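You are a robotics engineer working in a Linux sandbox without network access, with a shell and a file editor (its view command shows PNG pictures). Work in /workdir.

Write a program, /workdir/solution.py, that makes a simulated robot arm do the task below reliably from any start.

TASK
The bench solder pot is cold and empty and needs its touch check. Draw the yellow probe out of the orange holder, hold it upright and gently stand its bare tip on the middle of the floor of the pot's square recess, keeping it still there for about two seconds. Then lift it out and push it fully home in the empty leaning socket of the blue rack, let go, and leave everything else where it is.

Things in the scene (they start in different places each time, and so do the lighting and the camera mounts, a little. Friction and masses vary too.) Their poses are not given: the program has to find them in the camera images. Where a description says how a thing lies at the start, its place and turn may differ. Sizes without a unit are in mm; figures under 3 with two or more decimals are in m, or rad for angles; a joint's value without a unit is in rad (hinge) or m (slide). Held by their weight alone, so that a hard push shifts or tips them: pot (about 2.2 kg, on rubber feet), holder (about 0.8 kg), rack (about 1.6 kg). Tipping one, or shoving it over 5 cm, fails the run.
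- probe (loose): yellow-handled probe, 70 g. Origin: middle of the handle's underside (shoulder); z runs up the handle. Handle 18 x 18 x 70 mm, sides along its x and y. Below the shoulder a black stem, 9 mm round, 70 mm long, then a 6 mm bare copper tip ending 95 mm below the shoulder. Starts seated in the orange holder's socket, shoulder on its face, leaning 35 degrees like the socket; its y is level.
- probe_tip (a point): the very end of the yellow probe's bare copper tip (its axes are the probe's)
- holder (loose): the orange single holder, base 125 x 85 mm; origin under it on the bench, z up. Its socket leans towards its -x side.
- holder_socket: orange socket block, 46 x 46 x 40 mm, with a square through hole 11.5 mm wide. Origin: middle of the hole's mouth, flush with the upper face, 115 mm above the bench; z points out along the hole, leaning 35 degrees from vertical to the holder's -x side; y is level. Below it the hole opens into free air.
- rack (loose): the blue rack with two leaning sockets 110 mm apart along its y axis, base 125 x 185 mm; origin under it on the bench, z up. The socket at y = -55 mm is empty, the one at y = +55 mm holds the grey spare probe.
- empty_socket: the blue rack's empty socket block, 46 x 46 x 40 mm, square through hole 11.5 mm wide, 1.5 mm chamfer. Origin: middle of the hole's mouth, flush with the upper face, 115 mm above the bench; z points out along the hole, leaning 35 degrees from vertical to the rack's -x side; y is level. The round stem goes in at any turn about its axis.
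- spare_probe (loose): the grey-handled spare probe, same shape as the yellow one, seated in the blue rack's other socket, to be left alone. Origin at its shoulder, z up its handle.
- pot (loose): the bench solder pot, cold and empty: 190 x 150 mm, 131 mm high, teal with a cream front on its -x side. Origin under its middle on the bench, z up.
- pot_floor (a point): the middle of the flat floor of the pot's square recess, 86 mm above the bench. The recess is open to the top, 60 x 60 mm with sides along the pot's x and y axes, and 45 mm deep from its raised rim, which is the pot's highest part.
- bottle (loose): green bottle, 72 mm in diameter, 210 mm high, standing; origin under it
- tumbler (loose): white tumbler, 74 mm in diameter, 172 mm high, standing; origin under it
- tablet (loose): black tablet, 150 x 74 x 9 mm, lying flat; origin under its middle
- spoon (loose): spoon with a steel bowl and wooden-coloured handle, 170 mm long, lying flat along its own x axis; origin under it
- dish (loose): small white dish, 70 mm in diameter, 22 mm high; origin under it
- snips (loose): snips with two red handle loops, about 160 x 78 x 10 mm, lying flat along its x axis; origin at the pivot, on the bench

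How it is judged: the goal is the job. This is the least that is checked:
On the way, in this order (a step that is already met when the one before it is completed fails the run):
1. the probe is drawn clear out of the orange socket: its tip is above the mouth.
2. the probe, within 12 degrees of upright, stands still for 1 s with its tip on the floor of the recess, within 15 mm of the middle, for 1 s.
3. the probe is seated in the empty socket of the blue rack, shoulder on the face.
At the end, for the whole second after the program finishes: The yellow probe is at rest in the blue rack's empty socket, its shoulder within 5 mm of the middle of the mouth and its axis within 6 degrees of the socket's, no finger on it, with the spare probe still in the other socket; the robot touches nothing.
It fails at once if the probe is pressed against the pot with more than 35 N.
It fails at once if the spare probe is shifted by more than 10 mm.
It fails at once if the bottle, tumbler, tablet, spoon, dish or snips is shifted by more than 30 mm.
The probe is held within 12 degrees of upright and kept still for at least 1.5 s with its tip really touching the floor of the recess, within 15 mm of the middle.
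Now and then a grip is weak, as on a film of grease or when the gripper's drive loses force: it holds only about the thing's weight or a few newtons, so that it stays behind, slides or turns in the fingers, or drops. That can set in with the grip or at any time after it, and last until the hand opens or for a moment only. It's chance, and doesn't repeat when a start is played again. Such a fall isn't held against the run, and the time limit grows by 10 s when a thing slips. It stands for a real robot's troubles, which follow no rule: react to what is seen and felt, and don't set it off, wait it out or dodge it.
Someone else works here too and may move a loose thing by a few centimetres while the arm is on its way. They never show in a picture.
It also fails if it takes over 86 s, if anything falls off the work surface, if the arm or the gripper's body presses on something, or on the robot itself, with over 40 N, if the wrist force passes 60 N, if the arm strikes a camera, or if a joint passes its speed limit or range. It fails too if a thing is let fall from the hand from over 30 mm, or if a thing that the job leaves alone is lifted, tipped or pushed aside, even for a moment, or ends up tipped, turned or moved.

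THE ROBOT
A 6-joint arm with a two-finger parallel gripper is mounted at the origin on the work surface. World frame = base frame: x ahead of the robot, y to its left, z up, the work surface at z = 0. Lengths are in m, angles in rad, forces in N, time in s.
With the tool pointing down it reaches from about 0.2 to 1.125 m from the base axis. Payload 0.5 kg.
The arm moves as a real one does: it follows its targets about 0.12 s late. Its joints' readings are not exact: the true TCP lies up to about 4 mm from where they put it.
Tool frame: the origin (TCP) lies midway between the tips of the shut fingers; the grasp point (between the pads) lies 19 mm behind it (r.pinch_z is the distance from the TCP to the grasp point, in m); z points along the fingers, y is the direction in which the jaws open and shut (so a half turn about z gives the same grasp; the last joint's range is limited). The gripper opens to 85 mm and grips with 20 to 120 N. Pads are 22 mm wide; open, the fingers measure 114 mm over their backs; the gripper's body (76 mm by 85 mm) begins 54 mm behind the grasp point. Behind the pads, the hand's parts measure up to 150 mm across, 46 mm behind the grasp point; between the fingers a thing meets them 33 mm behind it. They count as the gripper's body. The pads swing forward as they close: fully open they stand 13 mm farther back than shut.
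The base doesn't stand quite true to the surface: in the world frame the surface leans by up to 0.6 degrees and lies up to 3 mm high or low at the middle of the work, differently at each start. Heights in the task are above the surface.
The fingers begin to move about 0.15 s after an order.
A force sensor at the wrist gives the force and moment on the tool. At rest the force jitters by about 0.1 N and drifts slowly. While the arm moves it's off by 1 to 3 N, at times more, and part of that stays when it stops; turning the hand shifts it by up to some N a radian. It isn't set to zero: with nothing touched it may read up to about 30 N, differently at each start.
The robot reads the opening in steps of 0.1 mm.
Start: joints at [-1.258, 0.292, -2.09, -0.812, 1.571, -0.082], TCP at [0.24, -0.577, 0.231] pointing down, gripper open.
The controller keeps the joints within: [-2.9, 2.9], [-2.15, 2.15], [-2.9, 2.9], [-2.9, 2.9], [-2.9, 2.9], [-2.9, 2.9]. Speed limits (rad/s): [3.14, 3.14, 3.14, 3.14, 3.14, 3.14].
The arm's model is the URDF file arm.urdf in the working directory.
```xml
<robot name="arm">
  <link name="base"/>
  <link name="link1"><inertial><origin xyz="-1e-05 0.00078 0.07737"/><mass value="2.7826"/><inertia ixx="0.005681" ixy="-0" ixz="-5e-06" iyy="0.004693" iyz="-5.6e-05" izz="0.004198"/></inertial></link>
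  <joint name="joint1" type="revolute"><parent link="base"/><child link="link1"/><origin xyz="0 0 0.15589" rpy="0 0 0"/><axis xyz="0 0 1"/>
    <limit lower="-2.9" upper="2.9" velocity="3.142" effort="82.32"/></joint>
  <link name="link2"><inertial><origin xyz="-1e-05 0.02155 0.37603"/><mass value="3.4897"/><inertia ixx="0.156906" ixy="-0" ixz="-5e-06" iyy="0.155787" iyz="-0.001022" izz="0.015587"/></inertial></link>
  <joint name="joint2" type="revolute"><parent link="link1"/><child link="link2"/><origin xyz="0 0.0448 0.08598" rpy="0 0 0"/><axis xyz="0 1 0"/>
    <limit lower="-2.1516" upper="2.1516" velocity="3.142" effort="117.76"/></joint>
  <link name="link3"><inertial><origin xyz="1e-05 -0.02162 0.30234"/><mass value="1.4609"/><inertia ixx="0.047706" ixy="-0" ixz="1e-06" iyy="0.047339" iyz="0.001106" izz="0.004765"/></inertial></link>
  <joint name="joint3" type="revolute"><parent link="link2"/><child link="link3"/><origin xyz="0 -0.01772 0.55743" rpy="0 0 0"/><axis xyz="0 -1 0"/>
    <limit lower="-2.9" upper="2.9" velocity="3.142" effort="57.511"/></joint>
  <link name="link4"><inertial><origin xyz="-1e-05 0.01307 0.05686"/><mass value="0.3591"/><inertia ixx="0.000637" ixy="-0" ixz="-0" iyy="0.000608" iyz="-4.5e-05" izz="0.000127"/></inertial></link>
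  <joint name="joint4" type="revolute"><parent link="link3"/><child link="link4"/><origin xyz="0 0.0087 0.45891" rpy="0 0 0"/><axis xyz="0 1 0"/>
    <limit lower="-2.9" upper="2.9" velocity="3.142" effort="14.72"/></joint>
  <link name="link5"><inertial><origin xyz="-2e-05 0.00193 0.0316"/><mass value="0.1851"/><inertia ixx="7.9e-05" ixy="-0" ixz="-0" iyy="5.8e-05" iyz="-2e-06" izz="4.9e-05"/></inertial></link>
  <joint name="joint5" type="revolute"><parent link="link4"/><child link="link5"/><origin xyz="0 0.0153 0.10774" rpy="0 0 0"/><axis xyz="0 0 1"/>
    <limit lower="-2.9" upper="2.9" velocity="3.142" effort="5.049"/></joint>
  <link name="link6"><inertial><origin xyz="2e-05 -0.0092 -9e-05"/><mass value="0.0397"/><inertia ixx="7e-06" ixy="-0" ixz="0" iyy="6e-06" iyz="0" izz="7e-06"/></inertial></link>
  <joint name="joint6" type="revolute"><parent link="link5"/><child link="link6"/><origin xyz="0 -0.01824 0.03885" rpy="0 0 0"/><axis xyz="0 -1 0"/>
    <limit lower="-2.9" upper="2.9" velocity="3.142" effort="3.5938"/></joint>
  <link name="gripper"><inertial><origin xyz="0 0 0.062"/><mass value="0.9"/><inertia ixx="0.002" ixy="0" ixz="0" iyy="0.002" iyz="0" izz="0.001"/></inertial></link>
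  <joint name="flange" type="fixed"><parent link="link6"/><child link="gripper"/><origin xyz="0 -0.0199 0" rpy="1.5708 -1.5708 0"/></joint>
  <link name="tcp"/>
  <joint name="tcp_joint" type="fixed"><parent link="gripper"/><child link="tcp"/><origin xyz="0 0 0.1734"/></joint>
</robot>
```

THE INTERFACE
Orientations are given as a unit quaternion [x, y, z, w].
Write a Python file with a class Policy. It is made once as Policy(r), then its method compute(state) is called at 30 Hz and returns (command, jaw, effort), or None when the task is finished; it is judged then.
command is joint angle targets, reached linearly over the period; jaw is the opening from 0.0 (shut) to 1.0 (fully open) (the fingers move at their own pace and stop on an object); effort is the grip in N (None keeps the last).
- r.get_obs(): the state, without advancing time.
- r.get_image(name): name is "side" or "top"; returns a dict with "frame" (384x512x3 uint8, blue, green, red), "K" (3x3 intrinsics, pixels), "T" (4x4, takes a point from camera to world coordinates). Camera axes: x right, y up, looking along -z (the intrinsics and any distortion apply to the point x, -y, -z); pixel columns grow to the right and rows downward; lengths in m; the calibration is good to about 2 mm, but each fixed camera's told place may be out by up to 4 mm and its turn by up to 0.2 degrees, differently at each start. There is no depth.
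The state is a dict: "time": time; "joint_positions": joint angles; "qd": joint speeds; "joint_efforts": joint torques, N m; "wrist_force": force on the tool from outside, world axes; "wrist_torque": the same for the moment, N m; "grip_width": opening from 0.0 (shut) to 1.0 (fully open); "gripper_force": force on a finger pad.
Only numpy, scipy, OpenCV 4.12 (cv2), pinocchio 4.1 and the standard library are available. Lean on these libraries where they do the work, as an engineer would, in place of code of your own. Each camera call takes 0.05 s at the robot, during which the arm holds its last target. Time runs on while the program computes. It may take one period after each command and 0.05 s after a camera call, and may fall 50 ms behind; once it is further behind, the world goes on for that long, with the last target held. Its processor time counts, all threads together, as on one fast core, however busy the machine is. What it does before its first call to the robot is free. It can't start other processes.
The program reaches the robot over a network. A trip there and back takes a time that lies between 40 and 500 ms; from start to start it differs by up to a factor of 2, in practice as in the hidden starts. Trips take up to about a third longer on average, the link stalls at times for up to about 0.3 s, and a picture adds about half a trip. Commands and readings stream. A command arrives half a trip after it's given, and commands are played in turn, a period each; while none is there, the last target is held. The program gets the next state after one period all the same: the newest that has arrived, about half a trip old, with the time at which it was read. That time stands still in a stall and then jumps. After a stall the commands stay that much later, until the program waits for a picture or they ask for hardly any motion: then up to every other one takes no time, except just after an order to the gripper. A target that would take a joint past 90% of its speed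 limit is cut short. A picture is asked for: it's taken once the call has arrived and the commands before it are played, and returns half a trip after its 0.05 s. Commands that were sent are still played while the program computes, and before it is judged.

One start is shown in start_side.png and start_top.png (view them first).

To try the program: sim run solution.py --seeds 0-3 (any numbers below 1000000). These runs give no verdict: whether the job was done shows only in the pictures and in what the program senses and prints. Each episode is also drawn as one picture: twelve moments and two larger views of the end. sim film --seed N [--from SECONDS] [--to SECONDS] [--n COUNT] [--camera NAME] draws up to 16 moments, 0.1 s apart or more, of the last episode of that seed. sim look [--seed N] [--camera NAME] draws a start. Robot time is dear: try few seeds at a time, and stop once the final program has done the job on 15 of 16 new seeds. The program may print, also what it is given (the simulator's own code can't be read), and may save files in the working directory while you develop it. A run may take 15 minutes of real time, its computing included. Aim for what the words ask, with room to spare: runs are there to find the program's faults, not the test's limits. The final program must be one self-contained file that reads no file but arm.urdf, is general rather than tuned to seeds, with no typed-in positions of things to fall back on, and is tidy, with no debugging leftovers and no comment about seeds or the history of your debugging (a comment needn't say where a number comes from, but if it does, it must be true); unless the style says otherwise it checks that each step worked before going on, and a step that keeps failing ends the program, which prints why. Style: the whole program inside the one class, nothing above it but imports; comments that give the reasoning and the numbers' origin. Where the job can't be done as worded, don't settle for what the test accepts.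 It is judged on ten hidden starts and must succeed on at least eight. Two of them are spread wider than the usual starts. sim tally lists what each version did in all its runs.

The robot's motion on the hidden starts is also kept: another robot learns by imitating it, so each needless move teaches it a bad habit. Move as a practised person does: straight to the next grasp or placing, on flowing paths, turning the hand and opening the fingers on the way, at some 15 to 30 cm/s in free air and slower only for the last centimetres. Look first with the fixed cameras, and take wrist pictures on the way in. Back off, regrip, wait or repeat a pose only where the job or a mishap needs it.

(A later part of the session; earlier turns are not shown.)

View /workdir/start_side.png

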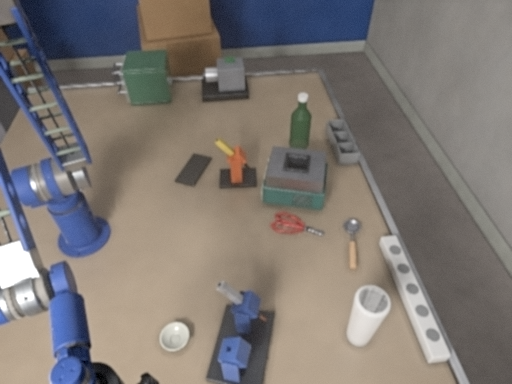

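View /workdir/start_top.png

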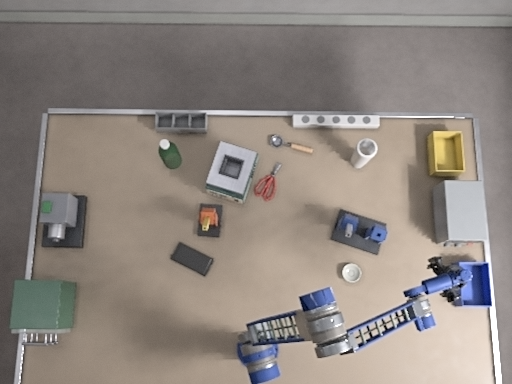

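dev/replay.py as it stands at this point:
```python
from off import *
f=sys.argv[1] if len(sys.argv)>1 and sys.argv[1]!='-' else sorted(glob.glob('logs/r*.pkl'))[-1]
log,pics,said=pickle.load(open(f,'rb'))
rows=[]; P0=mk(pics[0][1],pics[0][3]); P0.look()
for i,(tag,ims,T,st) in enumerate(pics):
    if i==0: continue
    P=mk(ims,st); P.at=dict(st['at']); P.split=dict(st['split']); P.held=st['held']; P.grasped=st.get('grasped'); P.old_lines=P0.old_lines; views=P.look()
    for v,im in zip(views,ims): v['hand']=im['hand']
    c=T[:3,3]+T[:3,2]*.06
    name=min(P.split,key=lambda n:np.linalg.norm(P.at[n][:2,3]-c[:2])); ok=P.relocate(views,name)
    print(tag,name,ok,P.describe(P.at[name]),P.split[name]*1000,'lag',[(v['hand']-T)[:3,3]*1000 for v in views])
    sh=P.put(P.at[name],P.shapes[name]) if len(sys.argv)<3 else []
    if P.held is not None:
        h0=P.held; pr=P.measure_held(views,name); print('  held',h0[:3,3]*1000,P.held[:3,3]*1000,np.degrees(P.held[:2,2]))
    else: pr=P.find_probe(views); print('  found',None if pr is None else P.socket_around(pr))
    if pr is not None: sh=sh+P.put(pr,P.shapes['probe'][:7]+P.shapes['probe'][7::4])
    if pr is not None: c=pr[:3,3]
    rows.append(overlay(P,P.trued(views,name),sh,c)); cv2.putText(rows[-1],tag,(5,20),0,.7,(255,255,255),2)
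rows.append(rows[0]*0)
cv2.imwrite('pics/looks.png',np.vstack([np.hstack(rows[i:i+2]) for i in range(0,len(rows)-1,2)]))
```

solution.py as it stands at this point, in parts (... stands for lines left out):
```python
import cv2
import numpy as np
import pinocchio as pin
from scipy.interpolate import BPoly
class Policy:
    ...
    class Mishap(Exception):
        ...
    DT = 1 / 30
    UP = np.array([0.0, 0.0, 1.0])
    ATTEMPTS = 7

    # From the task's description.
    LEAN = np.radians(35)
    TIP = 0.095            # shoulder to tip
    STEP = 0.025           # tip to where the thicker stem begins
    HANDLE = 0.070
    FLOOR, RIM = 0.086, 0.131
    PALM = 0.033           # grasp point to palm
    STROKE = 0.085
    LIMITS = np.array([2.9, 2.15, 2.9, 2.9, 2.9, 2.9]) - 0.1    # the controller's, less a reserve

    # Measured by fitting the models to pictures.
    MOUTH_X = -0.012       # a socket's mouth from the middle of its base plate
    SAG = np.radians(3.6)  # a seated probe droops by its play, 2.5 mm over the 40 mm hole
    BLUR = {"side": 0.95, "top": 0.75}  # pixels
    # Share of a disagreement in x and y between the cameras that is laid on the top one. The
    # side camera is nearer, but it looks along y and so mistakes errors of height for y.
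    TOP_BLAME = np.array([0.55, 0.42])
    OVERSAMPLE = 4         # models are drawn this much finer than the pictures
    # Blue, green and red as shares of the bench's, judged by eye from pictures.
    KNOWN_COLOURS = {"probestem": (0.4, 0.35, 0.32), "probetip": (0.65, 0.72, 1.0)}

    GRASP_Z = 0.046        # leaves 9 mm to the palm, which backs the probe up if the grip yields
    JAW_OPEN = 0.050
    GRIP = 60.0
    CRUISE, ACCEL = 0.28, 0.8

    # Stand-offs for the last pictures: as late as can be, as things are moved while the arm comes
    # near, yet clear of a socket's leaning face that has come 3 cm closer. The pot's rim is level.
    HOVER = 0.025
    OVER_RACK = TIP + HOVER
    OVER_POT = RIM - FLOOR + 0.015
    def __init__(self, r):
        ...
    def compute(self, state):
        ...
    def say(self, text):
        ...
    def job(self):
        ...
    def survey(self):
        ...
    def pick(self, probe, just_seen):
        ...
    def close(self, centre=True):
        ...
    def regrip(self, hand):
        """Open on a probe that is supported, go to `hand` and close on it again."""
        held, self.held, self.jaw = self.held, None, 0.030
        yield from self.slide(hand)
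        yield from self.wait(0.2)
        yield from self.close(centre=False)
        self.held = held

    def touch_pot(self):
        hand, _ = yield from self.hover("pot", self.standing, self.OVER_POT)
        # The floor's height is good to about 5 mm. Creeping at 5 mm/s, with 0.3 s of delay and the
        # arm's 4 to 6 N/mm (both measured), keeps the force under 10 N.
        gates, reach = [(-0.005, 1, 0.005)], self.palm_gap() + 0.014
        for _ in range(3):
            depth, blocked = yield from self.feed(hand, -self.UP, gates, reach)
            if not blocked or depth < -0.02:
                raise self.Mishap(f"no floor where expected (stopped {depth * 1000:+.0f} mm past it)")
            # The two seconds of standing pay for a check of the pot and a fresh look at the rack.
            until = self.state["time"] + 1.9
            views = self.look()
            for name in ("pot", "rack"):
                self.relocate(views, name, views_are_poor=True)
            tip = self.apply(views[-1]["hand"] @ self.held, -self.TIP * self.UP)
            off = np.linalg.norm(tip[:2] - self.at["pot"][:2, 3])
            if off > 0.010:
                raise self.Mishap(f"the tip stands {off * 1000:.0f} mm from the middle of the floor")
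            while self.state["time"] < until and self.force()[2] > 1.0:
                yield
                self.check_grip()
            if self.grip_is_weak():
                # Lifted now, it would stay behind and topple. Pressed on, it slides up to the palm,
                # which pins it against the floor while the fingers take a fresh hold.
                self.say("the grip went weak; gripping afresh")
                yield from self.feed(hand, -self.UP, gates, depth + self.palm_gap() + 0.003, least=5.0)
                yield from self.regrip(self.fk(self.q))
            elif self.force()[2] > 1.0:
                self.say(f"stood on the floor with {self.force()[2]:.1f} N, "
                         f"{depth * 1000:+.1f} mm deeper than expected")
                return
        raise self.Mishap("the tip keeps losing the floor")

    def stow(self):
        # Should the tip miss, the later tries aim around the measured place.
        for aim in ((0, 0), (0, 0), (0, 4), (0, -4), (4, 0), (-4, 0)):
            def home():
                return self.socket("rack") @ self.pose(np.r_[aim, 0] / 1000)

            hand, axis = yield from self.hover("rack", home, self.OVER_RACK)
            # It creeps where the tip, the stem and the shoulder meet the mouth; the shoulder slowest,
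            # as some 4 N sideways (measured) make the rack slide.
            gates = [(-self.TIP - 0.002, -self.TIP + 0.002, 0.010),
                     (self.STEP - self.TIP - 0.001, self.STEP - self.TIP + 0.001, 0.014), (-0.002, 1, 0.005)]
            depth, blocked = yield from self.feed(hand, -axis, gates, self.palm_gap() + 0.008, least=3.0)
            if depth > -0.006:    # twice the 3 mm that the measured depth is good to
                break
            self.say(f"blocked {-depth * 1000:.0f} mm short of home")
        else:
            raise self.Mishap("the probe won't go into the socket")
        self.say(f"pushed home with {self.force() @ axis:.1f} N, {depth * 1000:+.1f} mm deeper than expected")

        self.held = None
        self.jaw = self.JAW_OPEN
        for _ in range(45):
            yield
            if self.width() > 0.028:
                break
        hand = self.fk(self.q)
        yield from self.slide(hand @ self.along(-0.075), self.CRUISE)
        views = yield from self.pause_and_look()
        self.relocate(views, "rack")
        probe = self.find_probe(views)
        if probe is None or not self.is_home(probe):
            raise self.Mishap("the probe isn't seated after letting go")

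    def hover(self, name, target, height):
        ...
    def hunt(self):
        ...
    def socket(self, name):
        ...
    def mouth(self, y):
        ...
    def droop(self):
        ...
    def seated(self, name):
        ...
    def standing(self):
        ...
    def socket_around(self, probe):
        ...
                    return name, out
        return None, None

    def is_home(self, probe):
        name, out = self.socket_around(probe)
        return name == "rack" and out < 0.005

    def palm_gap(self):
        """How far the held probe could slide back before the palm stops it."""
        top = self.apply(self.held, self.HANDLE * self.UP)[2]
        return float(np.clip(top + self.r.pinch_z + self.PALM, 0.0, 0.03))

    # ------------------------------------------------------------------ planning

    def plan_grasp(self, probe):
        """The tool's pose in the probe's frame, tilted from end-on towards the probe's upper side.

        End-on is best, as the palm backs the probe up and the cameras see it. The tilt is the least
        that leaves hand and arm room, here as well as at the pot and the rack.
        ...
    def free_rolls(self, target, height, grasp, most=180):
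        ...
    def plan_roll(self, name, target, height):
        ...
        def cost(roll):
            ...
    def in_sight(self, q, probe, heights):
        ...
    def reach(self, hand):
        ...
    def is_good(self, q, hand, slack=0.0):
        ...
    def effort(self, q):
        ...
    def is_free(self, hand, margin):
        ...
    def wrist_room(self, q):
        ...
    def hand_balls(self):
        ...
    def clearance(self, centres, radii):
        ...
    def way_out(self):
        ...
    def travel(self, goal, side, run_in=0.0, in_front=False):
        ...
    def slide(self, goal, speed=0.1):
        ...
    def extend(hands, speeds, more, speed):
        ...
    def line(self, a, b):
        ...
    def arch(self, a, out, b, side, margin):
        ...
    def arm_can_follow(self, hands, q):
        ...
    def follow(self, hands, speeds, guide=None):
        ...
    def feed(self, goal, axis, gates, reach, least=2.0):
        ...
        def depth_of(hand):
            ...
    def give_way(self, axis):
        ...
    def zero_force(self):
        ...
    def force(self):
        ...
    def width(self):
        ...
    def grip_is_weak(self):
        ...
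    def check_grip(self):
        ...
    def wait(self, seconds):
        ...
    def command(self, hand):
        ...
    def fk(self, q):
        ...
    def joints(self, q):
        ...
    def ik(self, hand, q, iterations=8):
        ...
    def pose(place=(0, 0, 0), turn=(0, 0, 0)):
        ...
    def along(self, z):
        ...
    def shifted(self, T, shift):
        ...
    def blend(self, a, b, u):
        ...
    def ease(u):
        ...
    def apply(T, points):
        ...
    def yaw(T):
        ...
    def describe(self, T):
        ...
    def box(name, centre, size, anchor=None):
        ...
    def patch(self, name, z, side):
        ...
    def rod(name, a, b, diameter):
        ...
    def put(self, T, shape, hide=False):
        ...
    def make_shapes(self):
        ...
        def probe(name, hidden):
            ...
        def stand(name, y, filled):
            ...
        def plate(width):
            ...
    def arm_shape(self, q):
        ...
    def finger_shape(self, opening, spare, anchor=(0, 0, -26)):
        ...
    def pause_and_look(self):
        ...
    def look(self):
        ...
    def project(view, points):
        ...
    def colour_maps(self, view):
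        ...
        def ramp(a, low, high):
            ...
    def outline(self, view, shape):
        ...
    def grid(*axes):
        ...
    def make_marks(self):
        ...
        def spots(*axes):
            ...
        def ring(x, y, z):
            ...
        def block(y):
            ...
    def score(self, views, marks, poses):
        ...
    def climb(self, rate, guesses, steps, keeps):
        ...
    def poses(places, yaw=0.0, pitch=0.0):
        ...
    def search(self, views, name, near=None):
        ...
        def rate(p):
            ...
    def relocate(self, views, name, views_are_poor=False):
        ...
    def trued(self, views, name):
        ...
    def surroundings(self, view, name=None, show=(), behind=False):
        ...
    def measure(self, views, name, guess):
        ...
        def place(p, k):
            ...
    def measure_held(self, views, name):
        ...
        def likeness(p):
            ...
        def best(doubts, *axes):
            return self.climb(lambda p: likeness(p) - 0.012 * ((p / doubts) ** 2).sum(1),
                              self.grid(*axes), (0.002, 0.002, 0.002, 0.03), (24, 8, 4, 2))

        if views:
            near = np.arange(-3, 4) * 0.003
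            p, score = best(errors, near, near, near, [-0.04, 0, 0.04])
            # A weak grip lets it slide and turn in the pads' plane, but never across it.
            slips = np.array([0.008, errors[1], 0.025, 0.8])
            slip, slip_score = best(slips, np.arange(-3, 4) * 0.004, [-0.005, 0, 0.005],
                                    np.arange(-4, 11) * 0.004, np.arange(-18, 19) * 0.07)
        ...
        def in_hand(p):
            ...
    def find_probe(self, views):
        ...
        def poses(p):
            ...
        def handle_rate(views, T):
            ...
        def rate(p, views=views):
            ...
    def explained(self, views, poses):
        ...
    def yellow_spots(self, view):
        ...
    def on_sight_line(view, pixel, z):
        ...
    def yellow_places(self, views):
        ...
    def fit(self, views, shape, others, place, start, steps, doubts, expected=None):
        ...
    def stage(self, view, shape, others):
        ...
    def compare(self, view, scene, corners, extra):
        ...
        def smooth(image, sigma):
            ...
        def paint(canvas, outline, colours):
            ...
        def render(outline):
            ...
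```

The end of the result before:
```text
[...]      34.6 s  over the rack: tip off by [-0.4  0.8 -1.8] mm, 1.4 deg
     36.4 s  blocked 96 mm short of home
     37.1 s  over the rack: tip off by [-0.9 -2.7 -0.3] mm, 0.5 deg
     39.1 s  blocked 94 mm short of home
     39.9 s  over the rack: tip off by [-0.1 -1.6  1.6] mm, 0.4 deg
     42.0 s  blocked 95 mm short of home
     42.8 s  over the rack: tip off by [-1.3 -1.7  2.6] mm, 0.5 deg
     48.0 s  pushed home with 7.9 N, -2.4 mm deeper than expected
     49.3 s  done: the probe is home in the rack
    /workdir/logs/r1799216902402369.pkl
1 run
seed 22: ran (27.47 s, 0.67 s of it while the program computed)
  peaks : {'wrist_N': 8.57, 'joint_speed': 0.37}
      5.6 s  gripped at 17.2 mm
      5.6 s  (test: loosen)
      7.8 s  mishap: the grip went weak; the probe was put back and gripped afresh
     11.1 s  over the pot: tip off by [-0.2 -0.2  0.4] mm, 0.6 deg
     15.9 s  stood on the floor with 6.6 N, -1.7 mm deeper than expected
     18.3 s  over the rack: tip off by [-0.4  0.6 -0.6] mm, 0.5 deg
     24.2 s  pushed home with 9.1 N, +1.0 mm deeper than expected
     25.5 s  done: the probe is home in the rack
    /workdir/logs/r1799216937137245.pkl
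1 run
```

```bash
cd /workdir && python dev/plot.py logs/r1799216902402369.pkl 11 21; sim film --seed 21 --from 16 --to 26 --n 12; ls -t pics | head -3
```

View /workdir/pics/plot.png

View /workdir/pics/part_2_21.png

```text
picture: /workdir/pics/part_2_21.png
part_2_21.png
looks.png
plot.png
```

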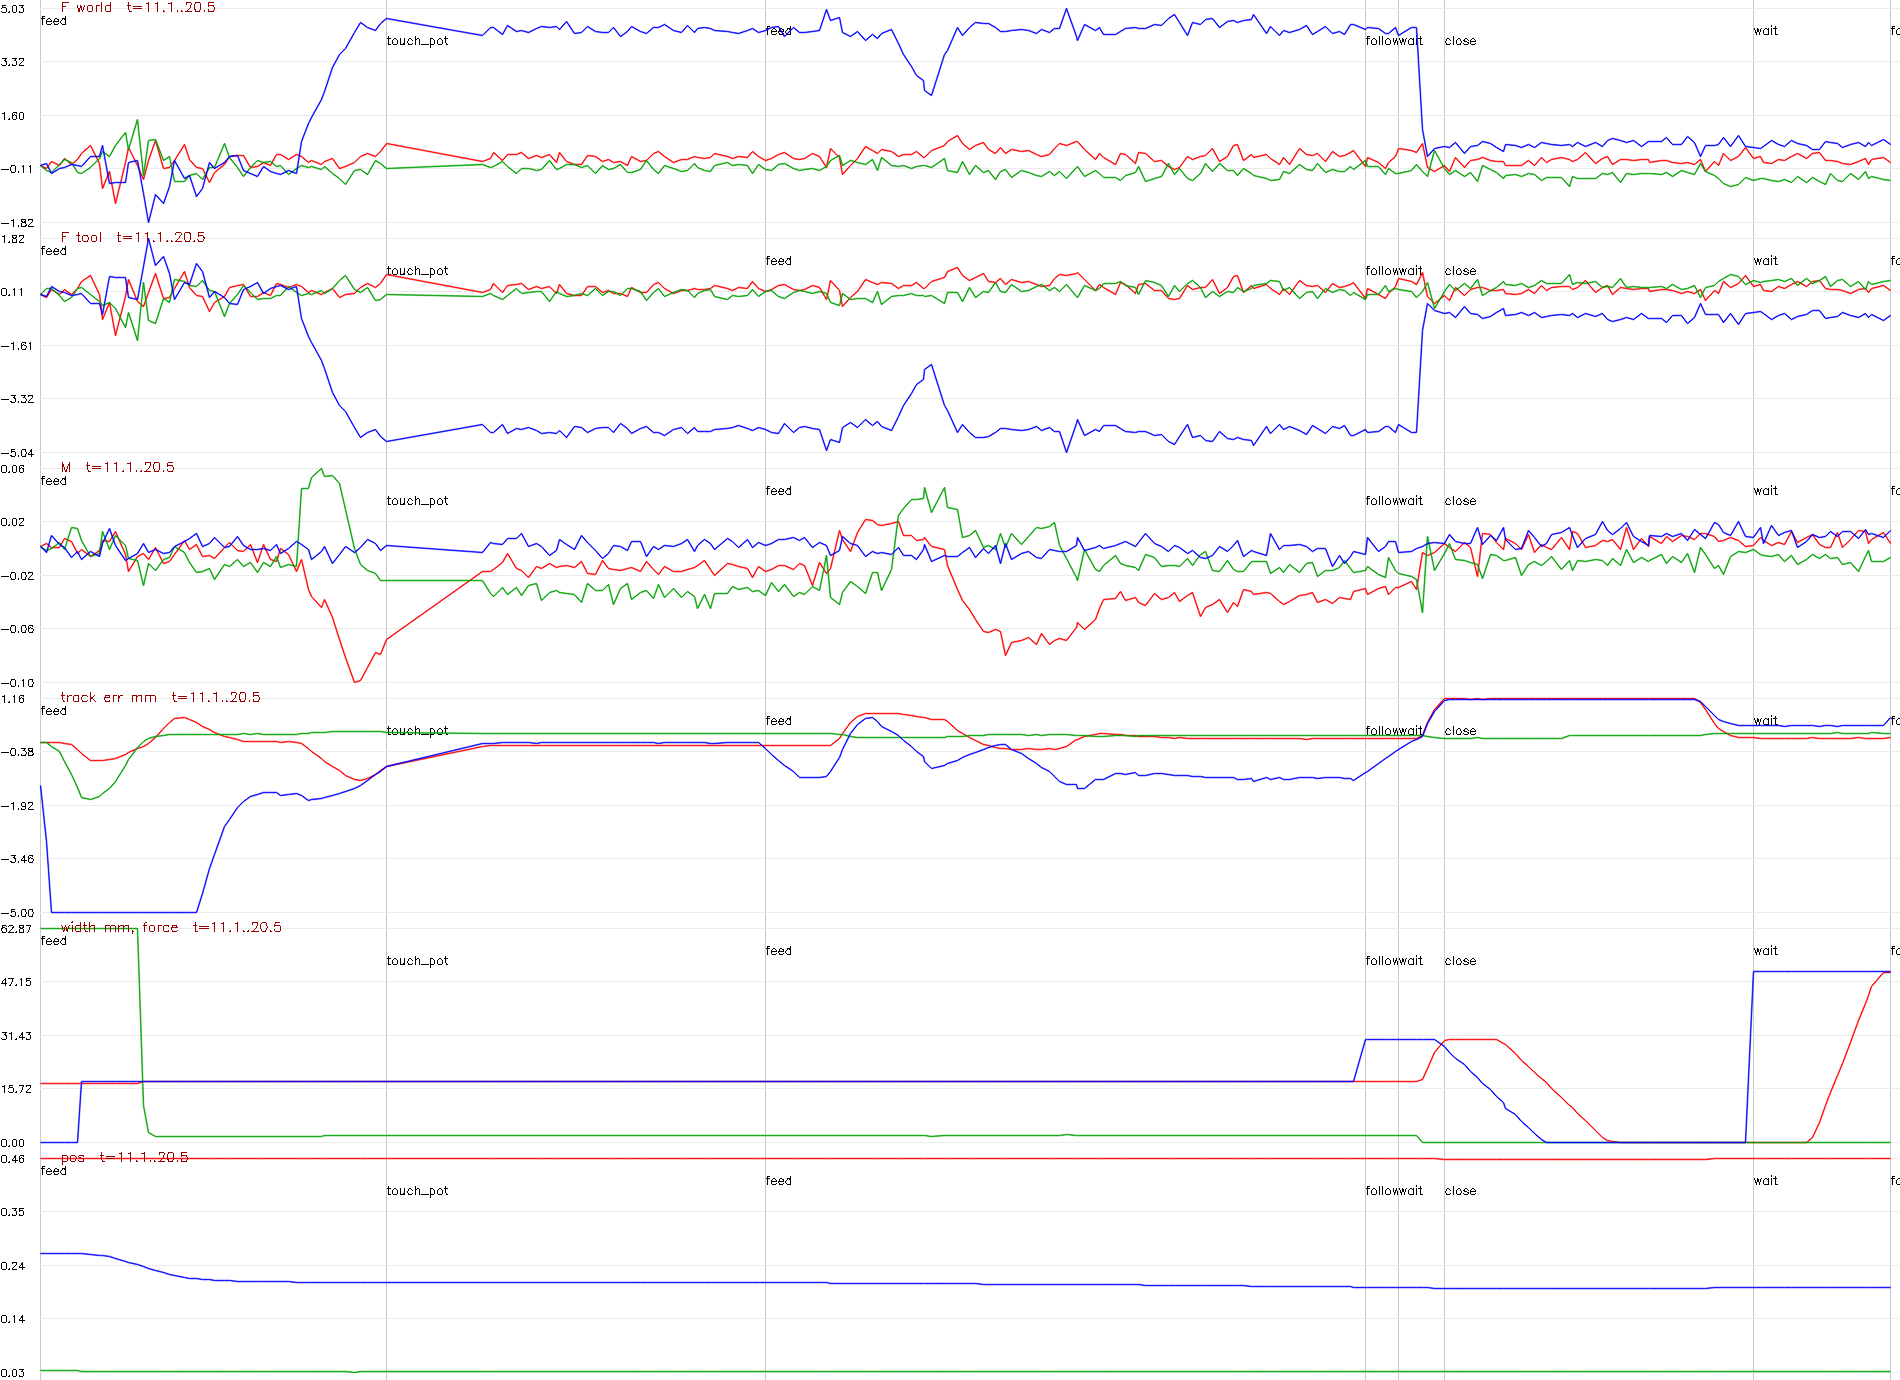

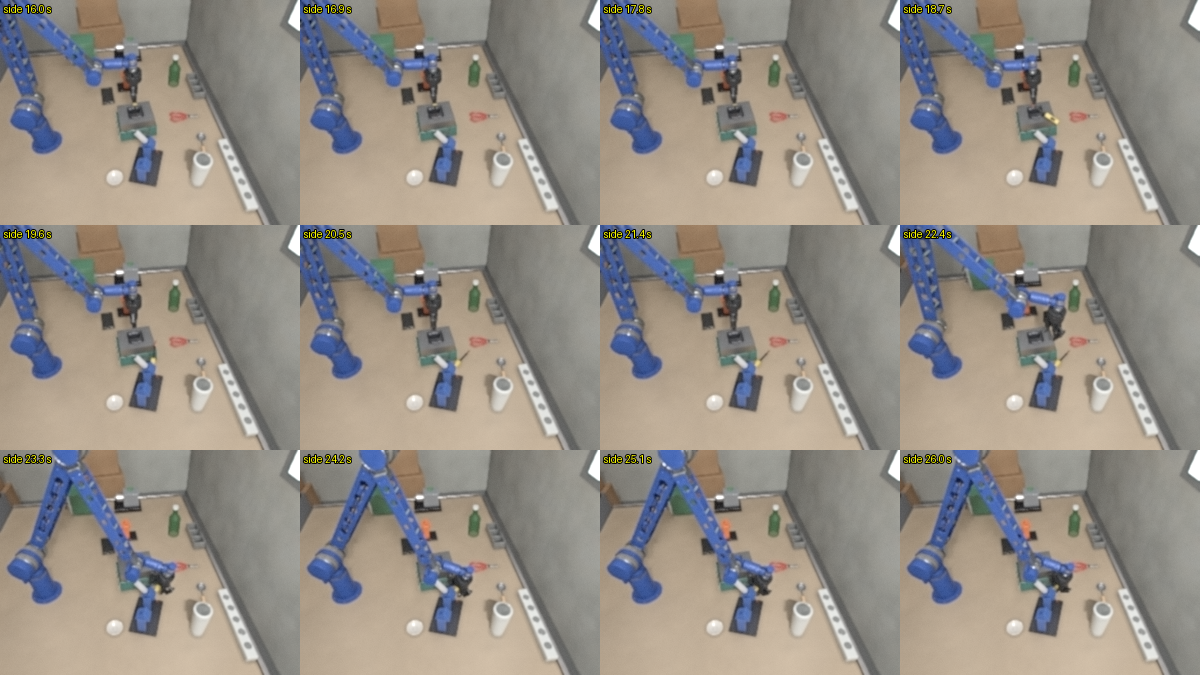

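```bash
cd /workdir && python - <<'E'
exec(open('dev/ed.py').read())
between('''            if self.grip_is_weak():
                # Lifted now''','''                self.say(f"stood on the floor''','''            if self.force()[2] > 1.0:
''')
rep('''        gates, reach = [(-0.005, 1, 0.005)], self.palm_gap() + 0.014
        for _ in range(3):
            depth, blocked = yield from self.feed(hand, -self.UP, gates, reach)
''','''        for _ in range(3):
            # In a weak grip the probe slides up the fingers until the palm stops it, 30 mm at most.
            depth, blocked = yield from self.feed(hand, -self.UP, [(-0.005, 1, 0.005)], 0.038)
''')
rep('''            depth, blocked = yield from self.feed(hand, -axis, gates, self.palm_gap() + 0.008, least=3.0)
''','''            # A weak grip may slide on past home; the fingertips have 27 mm to the socket's face.
            depth, _ = yield from self.feed(hand, -axis, gates, 0.018, least=3.0)
''')
between('''    def palm_gap''','''    # ------------------------------------------------------------------ planning''','')
rep('''    PALM = 0.033           # grasp point to palm\n''','')
rep('''# leaves 9 mm to the palm, which backs the probe up if the grip yields''','''# above the shoulder: the handle's end stays 9 mm short of the hand's links''')
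rep('np.arange(-4, 11) * 0.004','np.arange(-7, 11) * 0.004')
rep('''"""Open on a probe that is supported, go to `hand` and close on it again."""''','''"""Open on a probe that is still in its socket, go back to `hand` and close on it again."""''')
save()
import pickle,numpy as np
l,p,sd=pickle.load(open('logs/r1799216902402369.pkl','rb'))
F=np.array([x['wrist_force'] for x in l]); t=np.array([x['time'] for x in l]); 
for a in np.arange(20,50,1.): 
    m=(t>=a)&(t<a+1); print(a,np.linalg.norm(F[m]-F[0],axis=1).max().round(1) if m.any() else '',[l[i]['tag'] for i in np.where(m)[0][:1]],end='; ')
E
python dev/plot.py logs/r1799216902402369.pkl 22.5 27; python dev/replay.py logs/r1799216902402369.pkl x | tail -20; sim tally | tail -4
```

View /workdir/pics/plot.png

View /workdir/pics/looks.png

```text
20.0 0.6 ['wait']; 21.0 3.3 ['follow']; 22.0 3.7 ['follow']; 23.0 16.8 ['follow']; 24.0 18.6 ['feed']; 25.0 2.4 ['close']; 26.0 4.1 ['follow']; 27.0 4.5 ['follow']; 28.0 2.5 ['follow']; 29.0 2.5 ['feed']; 30.0 7.6 ['feed']; 31.0 7.9 ['touch_pot']; 32.0 7.8 ['touch_pot']; 33.0 5.3 ['follow']; 34.0 4.0 ['follow']; 35.0 2.0 ['feed']; 36.0 8.1 ['feed']; 37.0 1.8 ['wait']; 38.0 8.1 ['feed']; 39.0 8.6 ['feed']; 40.0 1.0 ['feed']; 41.0 8.7 ['feed']; 42.0 8.6 ['follow']; 43.0 1.8 ['feed']; 44.0 5.6 ['feed']; 45.0 4.6 ['feed']; 46.0 3.6 ['feed']; 47.0 10.0 ['feed']; 48.0 9.5 ['stow']; 49.0 2.7 ['follow']; 10.3 pot True [462.6  28.6   0. ] mm, turned 4.7 deg [-6.3 -8. ] lag [array([1. , 0.7, 1.8]), array([0.3, 0.3, 0.6])]
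  held [-0.  -0.  27.3] [ 0.2 -2.1 24.6] [-0.8 -0.1]
12.9 pot True [462.4  28.6   0. ] mm, turned 4.8 deg [-6.3 -8.2] lag [array([ 0.4, -0.1,  0.3]), array([ 0.2, -0.1,  0.2])]
  held [ 0.2 -2.1 24.5] [ 1.7 -2.3 25.7] [ 1.4 -0. ]
20.5 pot True [462.4  28.4   0. ] mm, turned 4.7 deg [-6.1 -8.1] lag [array([-0. , -0.1, -0.4]), array([ 0. , -0.2, -0.4])]
  found (None, None)
28.1 pot True [462.2  28.6   0. ] mm, turned 5.0 deg [-6.1 -7.8] lag [array([-0.2, -0.1,  2.2]), array([ 0. , -0. ,  0.7])]
  held [46.  0. -5.] [41.2  2.4  1.5] [-57.3   0. ]
30.4 pot True [461.6  28.3   0. ] mm, turned 5.4 deg [-6.3 -7.8] lag [array([ 0.2, -0. ,  1.4]), array([ 0.2, -0. ,  1.4])]
  held [41.9  2.   1.7] [43.4  1.5  2.2] [-57.3   0. ]
34.6 rack True [ 488.  -204.5    0. ] mm, turned -19.7 deg [-6.5 -6.6] lag [array([0.8, 0.6, 1. ]), array([0.1, 0. , 0.3])]
  held [41.9  2.   1.7] [43.5  1.8  4.6] [-57.3   0. ]
37.1 rack True [ 489.4 -204.9    0. ] mm, turned -18.8 deg [-6.4 -6.4] lag [array([ 0.5, -0.1, -0.2]), array([ 0.1, -0.1, -0.1])]
  held [43.7  1.8  4.6] [45.1  2.9  4.8] [-57.3   0. ]
39.9 rack True [ 490.6 -205.2    0. ] mm, turned -18.1 deg [-6.3 -6.4] lag [array([-0.1, -0.3, -0.2]), array([-0.1, -0.1, -0. ])]
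  held [45.2  2.9  4.8] [44.5  3.   4.5] [-57.3   0. ]
42.8 rack True [ 492.5 -205.4    0. ] mm, turned -17.1 deg [-6.7 -6.6] lag [array([-0.5,  1. ,  0.5]), array([-0.2,  0.2,  0.8])]
  held [44.6  3.1  4.5] [44.5  3.4  5.2] [-57.3   0. ]
49.3 rack True [ 492.7 -205.7    0. ] mm, turned -17.0 deg [-6.9 -6.1] lag [array([-0.3, -0.3, -0.2]), array([-0.4, -0.2, -0.2])]
  found ('rack', np.float64(0.0004595479327795804))
version 10, dev/weak.py: 1 runs, on seeds 21; peak wrist force 2 N, highest fall 58 mm, largest shift of a thing to be left alone 0 mm
version 11, dev/weak.py: 1 runs, on seeds 21; peak wrist force 18 N, highest fall 56 mm, largest shift of a thing to be left alone 4 mm
version 12, dev/weak.py: 1 runs, on seeds 22; peak wrist force 9 N, highest fall 0 mm, largest shift of a thing to be left alone 1 mm
The program as it stands hasn't run.
```

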